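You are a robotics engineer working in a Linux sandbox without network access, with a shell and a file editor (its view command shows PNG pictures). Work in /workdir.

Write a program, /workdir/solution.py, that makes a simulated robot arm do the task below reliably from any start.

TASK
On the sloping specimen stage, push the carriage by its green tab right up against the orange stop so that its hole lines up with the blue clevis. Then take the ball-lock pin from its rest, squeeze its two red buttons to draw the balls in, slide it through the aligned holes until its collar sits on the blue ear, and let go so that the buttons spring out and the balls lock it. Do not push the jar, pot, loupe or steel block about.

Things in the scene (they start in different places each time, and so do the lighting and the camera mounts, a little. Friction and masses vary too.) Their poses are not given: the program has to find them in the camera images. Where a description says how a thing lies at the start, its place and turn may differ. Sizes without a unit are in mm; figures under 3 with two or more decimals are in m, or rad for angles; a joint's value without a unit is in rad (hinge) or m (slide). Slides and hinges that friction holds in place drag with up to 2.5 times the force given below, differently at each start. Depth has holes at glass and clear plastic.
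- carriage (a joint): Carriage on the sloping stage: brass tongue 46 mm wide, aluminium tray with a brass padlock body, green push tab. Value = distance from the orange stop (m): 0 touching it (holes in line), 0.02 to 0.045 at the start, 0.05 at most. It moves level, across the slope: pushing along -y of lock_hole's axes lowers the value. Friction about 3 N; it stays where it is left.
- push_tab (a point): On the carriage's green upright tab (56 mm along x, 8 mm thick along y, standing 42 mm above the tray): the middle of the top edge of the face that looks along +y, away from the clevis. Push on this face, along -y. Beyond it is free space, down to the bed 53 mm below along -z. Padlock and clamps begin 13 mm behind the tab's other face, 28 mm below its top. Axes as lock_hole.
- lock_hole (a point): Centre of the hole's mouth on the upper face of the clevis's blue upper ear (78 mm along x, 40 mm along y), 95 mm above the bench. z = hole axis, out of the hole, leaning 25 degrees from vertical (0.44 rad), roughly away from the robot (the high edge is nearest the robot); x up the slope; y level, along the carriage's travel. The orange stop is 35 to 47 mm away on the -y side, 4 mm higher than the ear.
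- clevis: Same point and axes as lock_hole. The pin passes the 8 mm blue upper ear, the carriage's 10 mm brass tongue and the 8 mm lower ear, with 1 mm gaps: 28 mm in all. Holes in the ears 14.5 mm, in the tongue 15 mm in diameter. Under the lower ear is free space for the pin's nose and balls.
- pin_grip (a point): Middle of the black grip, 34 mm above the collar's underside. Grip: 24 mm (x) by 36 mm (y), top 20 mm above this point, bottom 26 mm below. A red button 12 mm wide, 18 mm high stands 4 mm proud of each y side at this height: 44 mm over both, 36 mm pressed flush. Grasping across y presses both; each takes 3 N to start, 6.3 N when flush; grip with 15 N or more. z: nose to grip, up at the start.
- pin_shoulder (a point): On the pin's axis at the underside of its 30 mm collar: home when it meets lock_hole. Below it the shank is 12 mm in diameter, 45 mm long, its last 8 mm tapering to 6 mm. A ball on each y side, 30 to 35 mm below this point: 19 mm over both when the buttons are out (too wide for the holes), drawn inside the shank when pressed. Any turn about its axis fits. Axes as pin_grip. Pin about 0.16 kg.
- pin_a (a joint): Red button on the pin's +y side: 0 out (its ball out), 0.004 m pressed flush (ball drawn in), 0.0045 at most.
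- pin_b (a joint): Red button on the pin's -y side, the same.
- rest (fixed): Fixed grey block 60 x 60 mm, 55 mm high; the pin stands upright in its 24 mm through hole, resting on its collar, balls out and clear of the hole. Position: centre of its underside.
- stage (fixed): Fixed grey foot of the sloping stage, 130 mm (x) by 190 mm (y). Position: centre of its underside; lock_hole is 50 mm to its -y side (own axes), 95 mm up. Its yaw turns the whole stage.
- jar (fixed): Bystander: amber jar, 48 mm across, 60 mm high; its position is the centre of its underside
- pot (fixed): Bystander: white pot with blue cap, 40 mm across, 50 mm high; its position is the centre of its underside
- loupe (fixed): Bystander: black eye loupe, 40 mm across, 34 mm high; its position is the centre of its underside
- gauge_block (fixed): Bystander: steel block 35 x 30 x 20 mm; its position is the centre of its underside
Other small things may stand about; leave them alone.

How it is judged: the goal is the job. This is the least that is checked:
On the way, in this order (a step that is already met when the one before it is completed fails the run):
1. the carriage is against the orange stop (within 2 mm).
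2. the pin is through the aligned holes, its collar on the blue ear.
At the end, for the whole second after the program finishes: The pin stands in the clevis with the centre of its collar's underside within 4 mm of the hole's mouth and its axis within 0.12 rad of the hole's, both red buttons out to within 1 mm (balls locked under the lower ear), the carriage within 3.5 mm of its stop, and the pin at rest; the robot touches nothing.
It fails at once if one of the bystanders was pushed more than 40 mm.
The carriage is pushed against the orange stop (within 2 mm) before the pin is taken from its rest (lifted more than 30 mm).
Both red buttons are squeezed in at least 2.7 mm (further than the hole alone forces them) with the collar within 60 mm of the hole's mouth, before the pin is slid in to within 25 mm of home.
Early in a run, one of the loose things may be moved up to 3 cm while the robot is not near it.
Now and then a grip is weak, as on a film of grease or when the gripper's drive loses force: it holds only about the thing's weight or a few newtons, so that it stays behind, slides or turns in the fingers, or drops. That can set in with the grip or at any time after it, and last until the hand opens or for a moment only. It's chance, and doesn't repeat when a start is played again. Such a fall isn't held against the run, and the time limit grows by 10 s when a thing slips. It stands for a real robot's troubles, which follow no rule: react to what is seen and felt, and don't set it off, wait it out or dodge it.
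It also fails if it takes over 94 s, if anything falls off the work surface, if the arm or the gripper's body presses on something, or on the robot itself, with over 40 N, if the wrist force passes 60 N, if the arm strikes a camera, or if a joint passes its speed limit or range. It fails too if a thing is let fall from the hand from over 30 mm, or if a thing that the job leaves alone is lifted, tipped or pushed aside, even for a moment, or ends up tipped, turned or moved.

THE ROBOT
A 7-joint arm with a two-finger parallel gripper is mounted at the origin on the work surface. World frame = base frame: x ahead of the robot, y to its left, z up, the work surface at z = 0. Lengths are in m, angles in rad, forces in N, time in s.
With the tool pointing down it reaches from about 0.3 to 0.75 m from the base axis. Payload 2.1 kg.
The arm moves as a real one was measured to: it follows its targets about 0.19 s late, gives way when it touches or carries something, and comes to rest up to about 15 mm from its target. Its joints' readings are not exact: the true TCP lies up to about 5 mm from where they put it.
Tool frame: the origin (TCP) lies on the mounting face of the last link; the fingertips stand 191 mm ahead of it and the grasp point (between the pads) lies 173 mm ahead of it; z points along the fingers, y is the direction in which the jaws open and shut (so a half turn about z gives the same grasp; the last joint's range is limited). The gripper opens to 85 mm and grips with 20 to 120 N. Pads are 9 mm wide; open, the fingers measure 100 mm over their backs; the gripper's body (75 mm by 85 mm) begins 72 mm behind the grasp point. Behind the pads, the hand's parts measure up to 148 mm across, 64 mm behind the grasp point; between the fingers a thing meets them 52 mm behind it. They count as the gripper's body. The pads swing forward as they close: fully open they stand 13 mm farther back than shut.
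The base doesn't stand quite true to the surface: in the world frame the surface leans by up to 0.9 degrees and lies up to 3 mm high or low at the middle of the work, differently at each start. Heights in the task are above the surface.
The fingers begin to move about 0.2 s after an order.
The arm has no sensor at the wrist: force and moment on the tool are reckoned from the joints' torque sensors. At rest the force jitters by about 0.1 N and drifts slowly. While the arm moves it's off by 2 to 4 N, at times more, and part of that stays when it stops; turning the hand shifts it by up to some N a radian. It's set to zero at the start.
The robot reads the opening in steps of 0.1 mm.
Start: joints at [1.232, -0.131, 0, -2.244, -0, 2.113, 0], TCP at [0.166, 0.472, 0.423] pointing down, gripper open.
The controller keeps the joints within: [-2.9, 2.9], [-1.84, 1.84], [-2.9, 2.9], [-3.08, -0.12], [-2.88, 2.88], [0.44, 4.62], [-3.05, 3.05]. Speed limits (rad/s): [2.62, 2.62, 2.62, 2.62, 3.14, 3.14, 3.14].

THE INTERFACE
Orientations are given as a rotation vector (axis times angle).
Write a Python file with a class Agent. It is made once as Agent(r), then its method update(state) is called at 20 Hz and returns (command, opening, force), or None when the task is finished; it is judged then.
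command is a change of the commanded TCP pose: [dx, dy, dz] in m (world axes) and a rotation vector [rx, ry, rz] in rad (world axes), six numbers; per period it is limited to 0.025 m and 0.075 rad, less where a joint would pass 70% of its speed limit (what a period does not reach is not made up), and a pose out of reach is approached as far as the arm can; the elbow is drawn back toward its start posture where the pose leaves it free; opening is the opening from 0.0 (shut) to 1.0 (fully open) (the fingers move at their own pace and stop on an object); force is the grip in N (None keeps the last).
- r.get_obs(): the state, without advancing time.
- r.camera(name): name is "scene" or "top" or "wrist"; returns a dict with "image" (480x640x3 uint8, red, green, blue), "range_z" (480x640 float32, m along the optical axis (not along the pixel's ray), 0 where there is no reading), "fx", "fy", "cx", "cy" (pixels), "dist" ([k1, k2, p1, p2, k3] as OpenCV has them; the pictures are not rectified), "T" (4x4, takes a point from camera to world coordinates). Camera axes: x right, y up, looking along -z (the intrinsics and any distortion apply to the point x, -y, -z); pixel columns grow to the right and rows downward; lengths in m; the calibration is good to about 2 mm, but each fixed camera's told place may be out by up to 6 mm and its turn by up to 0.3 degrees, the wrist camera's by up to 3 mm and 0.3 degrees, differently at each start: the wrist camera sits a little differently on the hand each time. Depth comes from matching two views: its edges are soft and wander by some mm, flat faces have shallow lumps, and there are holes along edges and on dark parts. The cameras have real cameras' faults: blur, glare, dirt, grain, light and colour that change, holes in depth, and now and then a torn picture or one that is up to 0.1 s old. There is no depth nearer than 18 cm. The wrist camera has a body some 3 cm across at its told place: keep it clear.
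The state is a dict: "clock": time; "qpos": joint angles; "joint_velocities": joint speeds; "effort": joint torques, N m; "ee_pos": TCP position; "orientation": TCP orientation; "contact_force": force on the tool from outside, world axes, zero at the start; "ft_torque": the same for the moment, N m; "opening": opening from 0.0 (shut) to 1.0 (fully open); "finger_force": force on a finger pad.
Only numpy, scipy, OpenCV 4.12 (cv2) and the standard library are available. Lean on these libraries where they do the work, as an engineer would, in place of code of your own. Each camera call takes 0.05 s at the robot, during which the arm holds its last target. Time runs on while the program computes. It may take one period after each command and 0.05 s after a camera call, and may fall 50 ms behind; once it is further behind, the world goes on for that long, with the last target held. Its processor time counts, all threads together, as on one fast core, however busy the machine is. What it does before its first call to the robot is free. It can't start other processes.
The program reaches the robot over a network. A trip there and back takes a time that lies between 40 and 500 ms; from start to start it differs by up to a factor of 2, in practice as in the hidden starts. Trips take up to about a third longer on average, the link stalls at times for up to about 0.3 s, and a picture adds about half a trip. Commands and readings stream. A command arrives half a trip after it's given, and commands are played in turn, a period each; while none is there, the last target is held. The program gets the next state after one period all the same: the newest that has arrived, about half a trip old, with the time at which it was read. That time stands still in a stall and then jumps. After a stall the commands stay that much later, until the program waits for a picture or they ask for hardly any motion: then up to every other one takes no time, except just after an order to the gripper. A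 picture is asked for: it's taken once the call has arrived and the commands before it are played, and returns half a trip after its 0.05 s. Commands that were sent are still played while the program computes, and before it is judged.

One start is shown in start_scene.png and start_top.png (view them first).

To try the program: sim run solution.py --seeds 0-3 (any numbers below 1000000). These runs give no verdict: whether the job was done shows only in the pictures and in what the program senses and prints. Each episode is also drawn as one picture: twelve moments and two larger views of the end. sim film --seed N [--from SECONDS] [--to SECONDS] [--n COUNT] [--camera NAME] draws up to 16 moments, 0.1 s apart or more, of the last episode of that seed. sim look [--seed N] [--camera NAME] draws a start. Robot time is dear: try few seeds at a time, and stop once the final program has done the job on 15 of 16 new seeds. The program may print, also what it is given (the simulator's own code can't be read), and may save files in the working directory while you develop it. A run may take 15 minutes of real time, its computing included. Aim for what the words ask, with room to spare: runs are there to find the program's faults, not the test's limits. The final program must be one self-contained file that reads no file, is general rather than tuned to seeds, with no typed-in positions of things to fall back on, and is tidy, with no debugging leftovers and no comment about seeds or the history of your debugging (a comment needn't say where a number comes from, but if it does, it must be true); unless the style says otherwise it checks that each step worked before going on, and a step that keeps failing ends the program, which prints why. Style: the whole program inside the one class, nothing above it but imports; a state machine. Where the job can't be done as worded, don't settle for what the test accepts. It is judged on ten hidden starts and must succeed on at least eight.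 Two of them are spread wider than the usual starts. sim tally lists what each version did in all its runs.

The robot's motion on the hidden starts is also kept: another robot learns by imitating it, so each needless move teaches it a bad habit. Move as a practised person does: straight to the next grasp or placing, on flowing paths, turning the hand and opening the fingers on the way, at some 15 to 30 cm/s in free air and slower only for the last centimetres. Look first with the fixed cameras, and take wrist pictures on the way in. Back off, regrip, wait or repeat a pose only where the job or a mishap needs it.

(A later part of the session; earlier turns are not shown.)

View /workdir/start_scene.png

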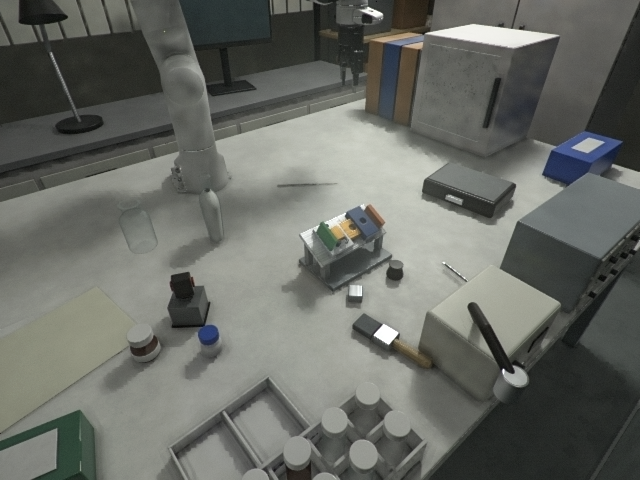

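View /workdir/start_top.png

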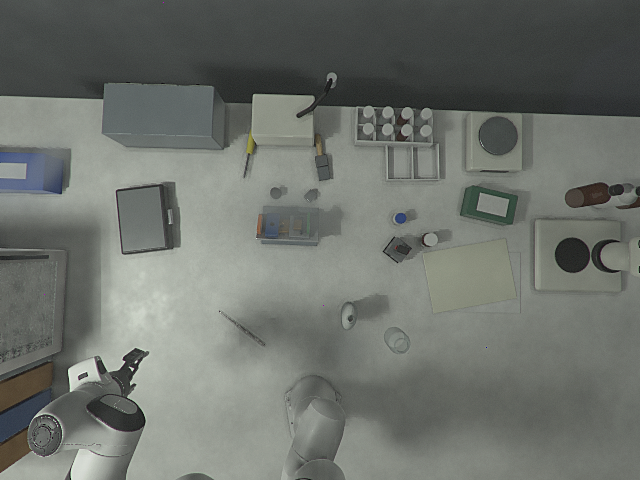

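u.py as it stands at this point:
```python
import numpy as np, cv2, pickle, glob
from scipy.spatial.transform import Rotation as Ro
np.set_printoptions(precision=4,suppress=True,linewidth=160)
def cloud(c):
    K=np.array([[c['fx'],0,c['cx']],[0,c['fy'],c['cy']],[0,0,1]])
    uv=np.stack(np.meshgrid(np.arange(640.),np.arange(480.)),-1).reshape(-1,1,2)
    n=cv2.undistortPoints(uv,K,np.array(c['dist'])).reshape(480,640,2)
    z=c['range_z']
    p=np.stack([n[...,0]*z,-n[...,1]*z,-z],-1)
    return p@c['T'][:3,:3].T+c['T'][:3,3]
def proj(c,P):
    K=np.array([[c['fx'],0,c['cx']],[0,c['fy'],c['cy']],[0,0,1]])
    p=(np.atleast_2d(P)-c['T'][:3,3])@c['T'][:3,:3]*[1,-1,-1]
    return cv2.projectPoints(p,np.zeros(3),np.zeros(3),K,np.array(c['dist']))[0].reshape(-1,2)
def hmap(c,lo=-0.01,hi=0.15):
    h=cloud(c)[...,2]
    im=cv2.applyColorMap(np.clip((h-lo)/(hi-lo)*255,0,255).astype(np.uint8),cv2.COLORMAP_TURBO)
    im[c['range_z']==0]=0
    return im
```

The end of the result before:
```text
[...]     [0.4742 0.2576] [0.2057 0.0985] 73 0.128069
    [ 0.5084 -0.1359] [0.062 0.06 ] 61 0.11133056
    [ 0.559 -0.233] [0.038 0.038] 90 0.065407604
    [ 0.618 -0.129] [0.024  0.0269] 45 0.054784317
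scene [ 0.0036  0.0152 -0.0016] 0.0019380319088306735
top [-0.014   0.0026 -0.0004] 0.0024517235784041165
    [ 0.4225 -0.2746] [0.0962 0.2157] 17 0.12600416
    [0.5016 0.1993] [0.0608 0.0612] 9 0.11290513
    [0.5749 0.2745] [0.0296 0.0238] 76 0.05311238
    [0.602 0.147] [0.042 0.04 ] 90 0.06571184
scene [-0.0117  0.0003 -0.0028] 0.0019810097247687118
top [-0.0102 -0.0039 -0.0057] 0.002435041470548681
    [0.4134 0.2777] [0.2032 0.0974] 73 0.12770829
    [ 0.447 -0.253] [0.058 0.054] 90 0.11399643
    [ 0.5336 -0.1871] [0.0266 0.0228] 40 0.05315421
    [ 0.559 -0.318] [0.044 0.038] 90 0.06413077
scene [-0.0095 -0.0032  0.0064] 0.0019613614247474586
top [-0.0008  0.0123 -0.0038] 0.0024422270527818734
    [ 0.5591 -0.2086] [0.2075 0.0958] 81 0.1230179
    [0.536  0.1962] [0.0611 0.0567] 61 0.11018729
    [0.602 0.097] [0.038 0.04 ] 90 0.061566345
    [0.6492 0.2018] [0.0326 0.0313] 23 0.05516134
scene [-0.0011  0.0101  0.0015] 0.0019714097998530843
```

```bash
cd /workdir; cat > probe1.py <<'E'
import numpy as np, pickle, os, cv2
from scipy.spatial.transform import Rotation as Ro
def cloud(c):
    K=np.array([[c['fx'],0,c['cx']],[0,c['fy'],c['cy']],[0,0,1]])
    uv=np.stack(np.meshgrid(np.arange(640.),np.arange(480.)),-1).reshape(-1,1,2)
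    n=cv2.undistortPoints(uv,K,np.array(c['dist'])).reshape(480,640,2)
    z=c['range_z']
    return np.stack([n[...,0]*z,-n[...,1]*z,-z],-1)@c['T'][:3,:3].T+c['T'][:3,3]
class Agent:
    def __init__(s, r):
        s.r=r; s.g=None; s.log=[]; s.pics=[]; s.op=1.
    def update(s, st):
        s.st=st
        if s.g is None:
            s.p=st['ee_pos'].copy(); s.R=Ro.from_rotvec(st['orientation']); s.g=s.run()
        c=next(s.g,None)
        if c is None:
            pickle.dump((s.log,s.pics),open('/workdir/d/p1_%d.pk'%os.getpid(),'wb')); return None
        p,R=c; d=np.r_[p-s.p,(R*s.R.inv()).as_rotvec()]; s.p,s.R=p,R
        s.log.append((st,p,R.as_rotvec(),s.op))
        return d,s.op,60
    def move(s,p,R,v=.25,hold=20):
        p0,R0=s.p,s.R; w=(R*R0.inv()).as_rotvec()
        n=int(max(np.linalg.norm(p-p0)/v,np.linalg.norm(w)/.7,.6)*20)
        for i in range(1,n+1):
            t=i/n;t=t*t*(3-2*t); yield p0+(p-p0)*t,Ro.from_rotvec(w*t)*R0
        for i in range(hold): yield p,R
    def pic(s,n='wrist'):
        c=s.r.camera(n); s.pics.append((n,c,s.st,s.r.get_obs())); return c
    def run(s):
        c=s.pic('top'); s.pic('scene'); s.pic()
        P=cloud(c)[c['range_z']>0];Q=P[(P[:,0]>.25)&(P[:,0]<.8)&(abs(P[:,1])<.45)];k=abs(Q[:,2])<.025
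        for t in (.01,.006,.005,.005):
            A=np.c_[Q[:,:2]-[.5,0],np.ones(len(Q))];w=np.linalg.lstsq(A[k],Q[k,2],rcond=None)[0];h=Q[:,2]-A@w;k=abs(h)<t
        H=np.zeros((275,450),np.float32);ij=((Q[:,:2]-[.25,-.45])/.002).astype(int)
        np.maximum.at(H,(ij[:,0],ij[:,1]),h);H=cv2.dilate(H,np.ones((2,2)))
        N,L,S,C=cv2.connectedComponentsWithStats((H>.045).astype(np.uint8))
        for i in range(1,N):
            X=np.argwhere(L==i)*.002+[.25,-.45]
            if H[L==i].max()<.1 or len(X)<400: continue
            if len(X)>3000:
                cs=X.mean(0); y=np.linalg.eigh(np.cov(X.T))[1][:,1]; y=np.r_[y*-np.sign(y[1]),0]
            else: cp=X.mean(0)
        f=np.cross([0,0,1],y); z=f*np.sin(.436)+np.array([0,0,np.cos(.436)]); x=np.cross(y,z)
        hole=np.r_[cs,.095]-.05*y
        Rh=Ro.from_matrix(np.c_[-x,y,-z]); s.op=0.
        print(hole,y,cp)
        yield from s.move(hole+z*.32+y*.12,Rh); s.pic()
        yield from s.move(hole+z*.27+y*.12,Rh); s.pic()
        s.op=36/85
        yield from s.move(hole+z*.28,Rh); s.pic()
        s.op=1.
        Rd=Ro.from_rotvec([np.pi,0,0])
        yield from s.move(np.r_[cp,.38],Rd); s.pic()
        yield from s.move(np.r_[cp,.33],Rd); s.pic()
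        for d in ([.003,0,0],[.003,0,0],[.003,0,0],[-.003,0,0],[-.003,0,0],[-.003,0,0],[0,.003,0],[0,.003,0],[0,.003,0],[0,-.003,0],[0,-.003,0],[0,-.003,0]):
            yield from s.move(s.p+d,Rd,hold=4)
E
sim run probe1.py --seeds 0-1; ls d pics
```

```text
seed 0: ran (23.77 s, 0.07 s of it while the program computed)
  peaks (forces smoothed over 0.04 s; joint_speed as a share of its limit): {'wrist_N': 1.82, 'joint_speed': 0.33}
  printed:
    [0.46395833 0.29541758 0.095     ] [-0.35545036 -0.93469516  0.        ] [ 0.46586253 -0.07745283]
seed 1: ran (24.87 s, 0.07 s of it while the program computed)
  peaks (forces smoothed over 0.04 s; joint_speed as a share of its limit): {'wrist_N': 2.05, 'joint_speed': 0.29}
  printed:
    [ 0.40489298 -0.21616665  0.095     ] [ 0.26810223 -0.96339047  0.        ] [0.50218108 0.19727027]
seed 0 drawn, picture: /workdir/pics/film_8_0.png
seed 1 drawn, picture: /workdir/pics/film_8_1.png
2 run
d:
p0_0_905.pk
p0_1_901.pk
p0_2_903.pk
p0_3_902.pk
p0_4_1525.pk
p0_5_1528.pk
p1_1918.pk
p1_1920.pk

pics:
film_8_0.png
film_8_1.png
```

```bash
cd /workdir; cat > v2.py <<'E'
from u import *
for k,f in enumerate(sorted(glob.glob('d/p1*'))):
    log,pics=pickle.load(open(f,'rb'))
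    ims=[np.vstack([c['image'][...,::-1],hmap(c,.04,.14)]) for n,c,a,b in pics[3:7]]
    cv2.imwrite('ab'[k]+'.png',np.hstack(ims))
    if k==0:
      for i,(st,p,r,op) in enumerate(log):
        if i%4==0: print(i,'%.2f'%st['clock'],p,(st['ee_pos']-p)*1e3,(Ro.from_rotvec(st['orientation'])*Ro.from_rotvec(r).inv()).as_rotvec(),st['contact_force'].round(1),'%.1f'%(st['opening']*85))
E
python3 v2.py
```

View /workdir/a.png

View /workdir/b.png

View /workdir/pics/film_8_0.png

```text
0 0.00 [0.1667 0.4711 0.4214] [-0.533   0.47    0.0508] [ 0.0003 -0.0006  0.0022] [0. 0. 0.] 85.0
4 0.93 [0.1787 0.4605 0.4202] [-12.5483  11.0574   1.179 ] [ 0.0067 -0.0144  0.0516] [ 0.  -0.  -0.1] 85.0
8 1.14 [0.2043 0.438  0.4178] [-36.5366  32.8079   3.1881] [ 0.0195 -0.0431  0.1519] [-0.6  0.5 -0.4] 75.4
12 1.34 [0.2403 0.4062 0.4143] [-59.1264  57.4212   2.7865] [ 0.0301 -0.079   0.2555] [-1.2  0.6  0.2] 45.5
16 1.53 [0.284  0.3677 0.4102] [-74.7079  76.9223   1.4022] [ 0.0342 -0.1036  0.3363] [-0.9  0.9 -0.5] 16.9
20 1.73 [0.3321 0.3253 0.4056] [-85.0055  87.9311   2.826 ] [ 0.0383 -0.1197  0.3937] [ 1.   0.7 -1.6] 0.0
24 1.94 [0.3817 0.2815 0.4009] [-86.2207  86.8259   4.4922] [ 0.0395 -0.124   0.405 ] [ 2.9 -0.1 -1.4] 0.0
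28 2.12 [0.4298 0.2391 0.3963] [-92.8676  85.5679   5.6516] [ 0.045  -0.1318  0.4225] [ 3.  -1.5 -3. ] 0.0
32 2.33 [0.4734 0.2006 0.3921] [-92.468   73.2066   6.8451] [ 0.0487 -0.1295  0.3942] [ 4.5 -3.2 -2.8] 0.0
36 2.54 [0.5095 0.1688 0.3887] [-83.9186  61.1051   7.1893] [ 0.0439 -0.1187  0.3402] [ 4.3 -4.6 -2.3] 0.0
40 2.73 [0.5351 0.1463 0.3863] [-69.3885  47.4368   5.5023] [ 0.034  -0.1012  0.2738] [ 5.  -6.5 -3.6] 0.0
44 2.94 [0.5471 0.1357 0.3851] [-44.3076  26.0856   2.1354] [ 0.018  -0.0709  0.1695] [ 6.3 -6.9 -2.7] 0.0
48 3.14 [0.5476 0.1352 0.3851] [-18.8197   5.3864  -1.2994] [ 0.002  -0.0407  0.0686] [ 5.2 -9.4 -3.9] 0.0
52 3.33 [0.5476 0.1352 0.3851] [-5.2495 -4.7826 -3.5623] [-0.0076 -0.025   0.0212] [ 4.8 -8.6 -3.3] 0.0
56 3.53 [0.5476 0.1352 0.3851] [-2.4978 -3.338  -4.0368] [-0.0097 -0.0202  0.0123] [ 3.8 -8.  -3.3] 0.0
60 3.74 [0.5476 0.1352 0.3851] [-2.3426 -0.9635 -3.7805] [-0.007  -0.0187  0.0101] [ 3.9 -8.7 -3.9] 0.0
64 3.93 [0.5476 0.1352 0.3851] [-2.0416 -1.0222 -4.0408] [-0.0034 -0.0169  0.0079] [ 3.9 -8.9 -4. ] 0.0
68 4.42 [0.5445 0.1364 0.378 ] [ 1.5465 -2.1972  2.5706] [ 0.004  -0.0135  0.004 ] [ 4.3 -8.6 -4.2] 0.0
72 4.61 [0.5353 0.1399 0.3568] [10.8005 -5.6839 23.6875] [ 0.0047 -0.0131  0.0037] [ 4.1 -8.8 -4.1] 0.0
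76 4.81 [0.5283 0.1426 0.3406] [15.7269 -6.4535 36.1249] [ 0.005  -0.004   0.0058] [ 4.6 -8.7 -3. ] 0.0
80 4.98 [0.5279 0.1427 0.3397] [ 9.7301 -3.5706 21.2327] [0.002  0.007  0.0088] [ 4.6 -8.9 -3.6] 0.0
84 5.21 [0.5279 0.1427 0.3397] [1.8988 0.0986 0.5584] [-0.0028  0.0145  0.0117] [ 3.8 -9.2 -3.4] 0.0
88 5.42 [0.5279 0.1427 0.3397] [ 0.8602  0.1752 -2.2563] [-0.0009  0.0154  0.0112] [ 4.6 -8.9 -3.2] 0.0
92 5.60 [0.5279 0.1427 0.3397] [ 1.212  -0.623  -2.3532] [0.0015 0.0154 0.0094] [ 4.4 -9.2 -3.2] 0.0
96 5.82 [0.5279 0.1427 0.3397] [ 1.2998 -0.5909 -2.4304] [0.0038 0.0158 0.0082] [ 4.7 -8.8 -3.3] 0.0
100 6.28 [0.5352 0.16   0.3412] [ -5.93   -17.5902  -4.0675] [0.0075 0.0169 0.0063] [ 4.9 -8.9 -3.7] 0.0
104 6.48 [0.557  0.2118 0.3454] [-27.7295 -68.9539  -8.2582] [0.0077 0.0166 0.0058] [ 4.9 -9.3 -3.6] 0.0
108 6.68 [0.5736 0.2512 0.3486] [-41.5445 -92.2283  -7.2122] [0.0033 0.0075 0.005 ] [ 3.9 -9.6 -4.2] 23.3
112 6.88 [0.5745 0.2534 0.3488] [-25.7252 -47.137    1.2084] [-0.003  -0.0213  0.0062] [ 5.4 -8.2 -2.8] 36.0
116 7.08 [0.5745 0.2534 0.3488] [-10.885   -5.4249  -0.0638] [-0.007  -0.0278  0.0115] [ 4.9 -7.  -3.3] 36.0
120 7.28 [0.5745 0.2534 0.3488] [-4.2451  0.1182 -5.098 ] [-0.0086 -0.0211  0.0109] [ 5.3 -7.8 -3.6] 36.0
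124 7.47 [0.5745 0.2534 0.3488] [-2.4378 -1.7997 -4.2341] [-0.0083 -0.02    0.0079] [ 5.4 -8.7 -4.1] 36.0
128 7.68 [0.5745 0.2534 0.3488] [-1.9441 -2.1671 -3.4718] [-0.0073 -0.0202  0.0073] [ 5.5 -8.1 -4. ] 36.0
132 8.15 [0.5708 0.242  0.3499] [ 1.6245  9.5431 -4.3557] [-0.0009 -0.0036 -0.0059] [ 6.1 -7.9 -3.9] 36.0
136 8.33 [0.5564 0.1982 0.354 ] [16.1081 53.1494 -8.4831] [ 0.0102  0.0536 -0.0537] [ 5.9 -8.2 -3.8] 36.0
140 8.53 [0.5351 0.1334 0.3601] [ 38.8752 111.9791 -15.033 ] [ 0.0228  0.1363 -0.1236] [ 5.7 -6.7 -3.5] 55.5
144 8.75 [0.5112 0.0605 0.367 ] [ 58.4904 142.5288 -21.6435] [ 0.0228  0.1952 -0.1554] [ 6.1 -5.9 -4.1] 84.9
148 8.95 [ 0.4888 -0.0075  0.3734] [ 66.7928 141.0527 -19.8402] [ 0.0252  0.2043 -0.1678] [ 4.5 -8.  -2.7] 85.0
152 9.13 [ 0.4723 -0.0578  0.3781] [ 61.426  119.1531 -14.8856] [ 0.0252  0.1845 -0.1577] [ 5.7 -6.7 -1.8] 85.0
156 9.35 [ 0.4659 -0.0775  0.38  ] [38.2032 61.937  -8.1466] [ 0.0185  0.1155 -0.1043] [ 7.1 -7.  -1.8] 85.0
160 9.55 [ 0.4659 -0.0775  0.38  ] [15.9253 13.4066 -3.5144] [ 0.0126  0.0512 -0.0518] [ 5.2 -7.4 -0.7] 85.0
164 9.74 [ 0.4659 -0.0775  0.38  ] [ 5.4636 -2.7912 -1.8087] [ 0.0119  0.0253 -0.0283] [ 5.4 -7.6 -0.5] 85.0
168 9.94 [ 0.4659 -0.0775  0.38  ] [ 4.2264 -1.2628 -2.3494] [ 0.0117  0.0214 -0.02  ] [ 6.2 -7.5  0.2] 85.0
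172 10.13 [ 0.4659 -0.0775  0.38  ] [ 4.4259  0.6368 -2.5584] [ 0.0106  0.0212 -0.0161] [ 6.  -7.3  0.3] 85.0
176 10.33 [ 0.4659 -0.0775  0.38  ] [ 4.4028  0.6526 -2.4651] [ 0.0092  0.0211 -0.0158] [ 6.  -7.3  0.2] 85.0
180 10.85 [ 0.4659 -0.0775  0.367 ] [ 4.2575  0.2543 10.6636] [ 0.0062  0.0213 -0.015 ] [ 5.9 -6.7  0.4] 85.0
184 11.03 [ 0.4659 -0.0775  0.343 ] [ 4.116   0.3153 34.2701] [ 0.0058  0.0203 -0.0146] [ 6.  -6.8  0.6] 85.0
188 11.25 [ 0.4659 -0.0775  0.33  ] [ 1.1349  0.6927 36.9471] [ 0.0035  0.0125 -0.0137] [ 5.  -6.7  0.5] 85.0
192 11.44 [ 0.4659 -0.0775  0.33  ] [-0.8254  0.8855 15.1639] [-0.0002  0.0129 -0.0122] [ 5.6 -6.3 -0.7] 85.0
196 11.65 [ 0.4659 -0.0775  0.33  ] [-0.2052  0.8492 -0.958 ] [-0.0032  0.0201 -0.0111] [ 5.9 -5.8 -0.1] 85.0
200 11.85 [ 0.4659 -0.0775  0.33  ] [ 0.1748  0.7869 -2.087 ] [-0.0041  0.0196 -0.0108] [ 6.2 -6.1  0.2] 85.0
204 12.03 [ 0.4659 -0.0775  0.33  ] [ 0.2064  0.6878 -2.0249] [-0.0046  0.0193 -0.0105] [ 6.4 -6.1 -0.2] 85.0
208 12.23 [ 0.4659 -0.0775  0.33  ] [ 0.2005  0.6349 -1.9908] [-0.005   0.0192 -0.0105] [ 6.4 -5.8 -0.2] 85.0
212 12.68 [ 0.4666 -0.0775  0.33  ] [-0.5826  0.6224 -1.9634] [-0.0059  0.0193 -0.01  ] [ 6.5 -5.7 -0.3] 85.0
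216 12.88 [ 0.4681 -0.0775  0.33  ] [-2.0142  0.6225 -1.9505] [-0.0059  0.0193 -0.01  ] [ 6.5 -5.7 -0.1] 85.0
220 13.10 [ 0.4689 -0.0775  0.33  ] [-2.7047  0.7922 -1.8874] [-0.0064  0.0187 -0.0096] [ 6.6 -5.8 -0.3] 85.0
224 13.30 [ 0.4689 -0.0775  0.33  ] [-2.5935  0.9533 -1.8069] [-0.0068  0.0179 -0.0093] [ 6.3 -6.2 -0.5] 85.0
228 13.50 [ 0.4696 -0.0775  0.33  ] [-3.3029  1.0651 -1.7578] [-0.0072  0.0176 -0.009 ] [ 6.1 -6.  -0.2] 85.0
232 13.70 [ 0.4711 -0.0775  0.33  ] [-4.7624  1.043  -1.7588] [-0.0075  0.0176 -0.0091] [ 6.1 -6.1 -0.2] 85.0
236 13.90 [ 0.4719 -0.0775  0.33  ] [-5.4337  1.1486 -1.6755] [-0.0079  0.0171 -0.0087] [ 5.9 -5.9 -0.1] 85.0
240 14.10 [ 0.4719 -0.0775  0.33  ] [-4.9184  1.2933 -1.0599] [-0.0084  0.0156 -0.0083] [ 5.6 -5.7 -0. ] 85.0
244 14.30 [ 0.4726 -0.0775  0.33  ] [-5.3509  1.29   -0.5856] [-0.0088  0.0145 -0.0082] [ 5.6 -5.7 -0.2] 85.0
248 14.49 [ 0.4741 -0.0775  0.33  ] [-6.7754  1.2581 -0.5432] [-0.009   0.0145 -0.0083] [ 5.6 -5.9 -0.4] 85.0
252 14.70 [ 0.4749 -0.0775  0.33  ] [-7.0934  1.3328 -0.2505] [-0.0094  0.0137 -0.008 ] [ 5.5 -6.  -0.5] 85.0
256 14.90 [ 0.4749 -0.0775  0.33  ] [-5.9604  1.3498 -0.1011] [-0.0098  0.013  -0.0076] [ 5.4 -6.2 -0.5] 85.0
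260 15.10 [ 0.4741 -0.0775  0.33  ] [-4.274   1.3193 -0.3005] [-0.0101  0.0132 -0.0073] [ 5.5 -6.  -0.4] 85.0
264 15.30 [ 0.4726 -0.0775  0.33  ] [-2.6452  1.2787 -0.4569] [-0.0102  0.0134 -0.0074] [ 5.3 -6.3 -0.4] 85.0
268 15.47 [ 0.4719 -0.0775  0.33  ] [-1.8761  1.1783 -0.4525] [-0.0104  0.0134 -0.0075] [ 5.1 -6.3 -0.5] 85.0
272 15.69 [ 0.4719 -0.0775  0.33  ] [-1.9116  0.9695 -0.4539] [-0.0105  0.0134 -0.008 ] [ 5.4 -6.3 -0.5] 85.0
276 15.90 [ 0.4711 -0.0775  0.33  ] [-1.1485  0.8336 -0.4402] [-0.0106  0.0134 -0.0082] [ 5.5 -6.2 -0.5] 85.0
280 16.10 [ 0.4696 -0.0775  0.33  ] [ 0.2977  0.8434 -0.4324] [-0.0107  0.0134 -0.0083] [ 5.7 -6.  -0.3] 85.0
284 16.30 [ 0.4689 -0.0775  0.33  ] [ 1.0466  0.7295 -0.4488] [-0.0108  0.0135 -0.0083] [ 5.5 -6.2 -0.6] 85.0
288 16.48 [ 0.4689 -0.0775  0.33  ] [ 1.0203  0.5088 -0.4229] [-0.0108  0.0135 -0.0083] [ 5.6 -6.1 -0.5] 85.0
292 16.70 [ 0.4681 -0.0775  0.33  ] [ 1.7602  0.3289 -0.4562] [-0.0109  0.0135 -0.0084] [ 5.5 -5.9 -0.5] 85.0
296 16.87 [ 0.4666 -0.0775  0.33  ] [ 3.2072  0.3409 -0.4364] [-0.011   0.0135 -0.0083] [ 5.5 -5.8 -0.6] 85.0
300 17.09 [ 0.4659 -0.0775  0.33  ] [ 3.9716  0.2915 -0.4528] [-0.0111  0.0135 -0.0082] [ 5.6 -5.9 -0.2] 85.0
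304 17.30 [ 0.4659 -0.0775  0.33  ] [ 3.5623  0.1027 -0.9265] [-0.0109  0.0147 -0.0083] [ 5.7 -6.2 -0.6] 85.0
308 17.50 [ 0.4659 -0.0767  0.33  ] [ 3.0667 -0.7927 -1.5244] [-0.0108  0.0162 -0.0082] [ 5.6 -7.  -0.8] 85.0
312 17.70 [ 0.4659 -0.0752  0.33  ] [ 3.0104 -2.1684 -1.6131] [-0.0108  0.0163 -0.0081] [ 5.6 -6.9 -1. ] 85.0
316 17.88 [ 0.4659 -0.0745  0.33  ] [ 3.0993 -2.315  -1.6225] [-0.0109  0.0164 -0.0068] [ 5.4 -6.7 -1.1] 85.0
320 18.10 [ 0.4659 -0.0745  0.33  ] [ 3.1877 -0.9588 -1.8009] [-0.0106  0.0168 -0.0044] [ 6.1 -6.8 -0.4] 85.0
324 18.30 [ 0.4659 -0.0737  0.33  ] [ 3.2317 -1.1014 -1.8386] [-0.0104  0.0169 -0.0033] [ 6.2 -7.  -0.8] 85.0
328 18.50 [ 0.4659 -0.0722  0.33  ] [ 3.259  -2.4725 -1.8144] [-0.0104  0.0168 -0.0032] [ 5.9 -7.3 -0.7] 85.0
332 18.70 [ 0.4659 -0.0715  0.33  ] [ 3.2867 -2.6997 -1.9101] [-0.0101  0.017  -0.0023] [ 6.  -7.1 -0.9] 85.0
336 18.88 [ 0.4659 -0.0715  0.33  ] [ 3.3663 -1.7374 -1.982 ] [-0.0099  0.0171 -0.0008] [ 5.9 -7.3 -1. ] 85.0
340 19.08 [ 0.4659 -0.0707  0.33  ] [ 3.4183 -1.6296 -2.0997] [-0.0096  0.0174  0.0008] [ 6.3 -7.5 -0.9] 85.0
344 19.30 [ 0.4659 -0.0692  0.33  ] [ 3.431  -2.9629 -2.1145] [-0.0096  0.0173  0.0009] [ 6.2 -7.4 -0.9] 85.0
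348 19.48 [ 0.4659 -0.0685  0.33  ] [ 3.4652 -3.2282 -2.1682] [-0.0093  0.0175  0.0017] [ 6.3 -7.2 -1.1] 85.0
352 19.69 [ 0.4659 -0.0685  0.33  ] [ 3.5505 -2.0333 -2.2663] [-0.009   0.0176  0.0037] [ 6.7 -6.9 -0.3] 85.0
356 19.89 [ 0.4659 -0.0692  0.33  ] [ 3.5737 -0.6618 -2.36  ] [-0.0088  0.0178  0.0047] [ 6.5 -6.7 -0.3] 85.0
360 20.08 [ 0.4659 -0.0707  0.33  ] [ 3.5758  0.8018 -2.3492] [-0.0088  0.0178  0.0047] [ 6.4 -6.8 -0.3] 85.0
364 20.29 [ 0.4659 -0.0715  0.33  ] [ 3.5719  1.5446 -2.3743] [-0.0088  0.0179  0.0047] [ 6.5 -6.8 -0.3] 85.0
368 20.49 [ 0.4659 -0.0715  0.33  ] [ 3.4694  0.8684 -2.3604] [-0.0089  0.0178  0.0032] [ 6.8 -6.8 -0.6] 85.0
372 20.68 [ 0.4659 -0.0722  0.33  ] [ 3.3421  0.9514 -2.3961] [-0.0088  0.0179  0.0017] [ 7.2 -6.6 -0.4] 85.0
376 20.89 [ 0.4659 -0.0737  0.33  ] [ 3.36    2.3179 -2.3564] [-0.0088  0.0179  0.0016] [ 7.1 -6.5 -0.5] 85.0
380 21.10 [ 0.4659 -0.0745  0.33  ] [ 3.2663  2.5864 -2.3767] [-0.0088  0.0179  0.0005] [ 6.9 -6.2 -0.3] 85.0
384 21.29 [ 0.4659 -0.0745  0.33  ] [ 3.1068  1.4915 -2.3499] [-0.0088  0.0178 -0.0018] [ 6.9 -5.8 -0.3] 85.0
388 21.49 [ 0.4659 -0.0752  0.33  ] [ 2.9964  1.5911 -2.3557] [-0.0088  0.0179 -0.0033] [ 6.6 -5.4 -0.1] 85.0
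392 21.70 [ 0.4659 -0.0767  0.33  ] [ 2.9868  2.9853 -2.3774] [-0.0088  0.0179 -0.0034] [ 6.6 -5.5 -0.3] 85.0
396 21.89 [ 0.4659 -0.0775  0.33  ] [ 2.921   3.2792 -2.3477] [-0.0088  0.0178 -0.0044] [ 6.7 -5.4 -0.2] 85.0
400 22.09 [ 0.4659 -0.0775  0.33  ] [ 2.7352  2.111  -2.3575] [-0.0088  0.0179 -0.0069] [ 6.5 -5.2  0.1] 85.0
```

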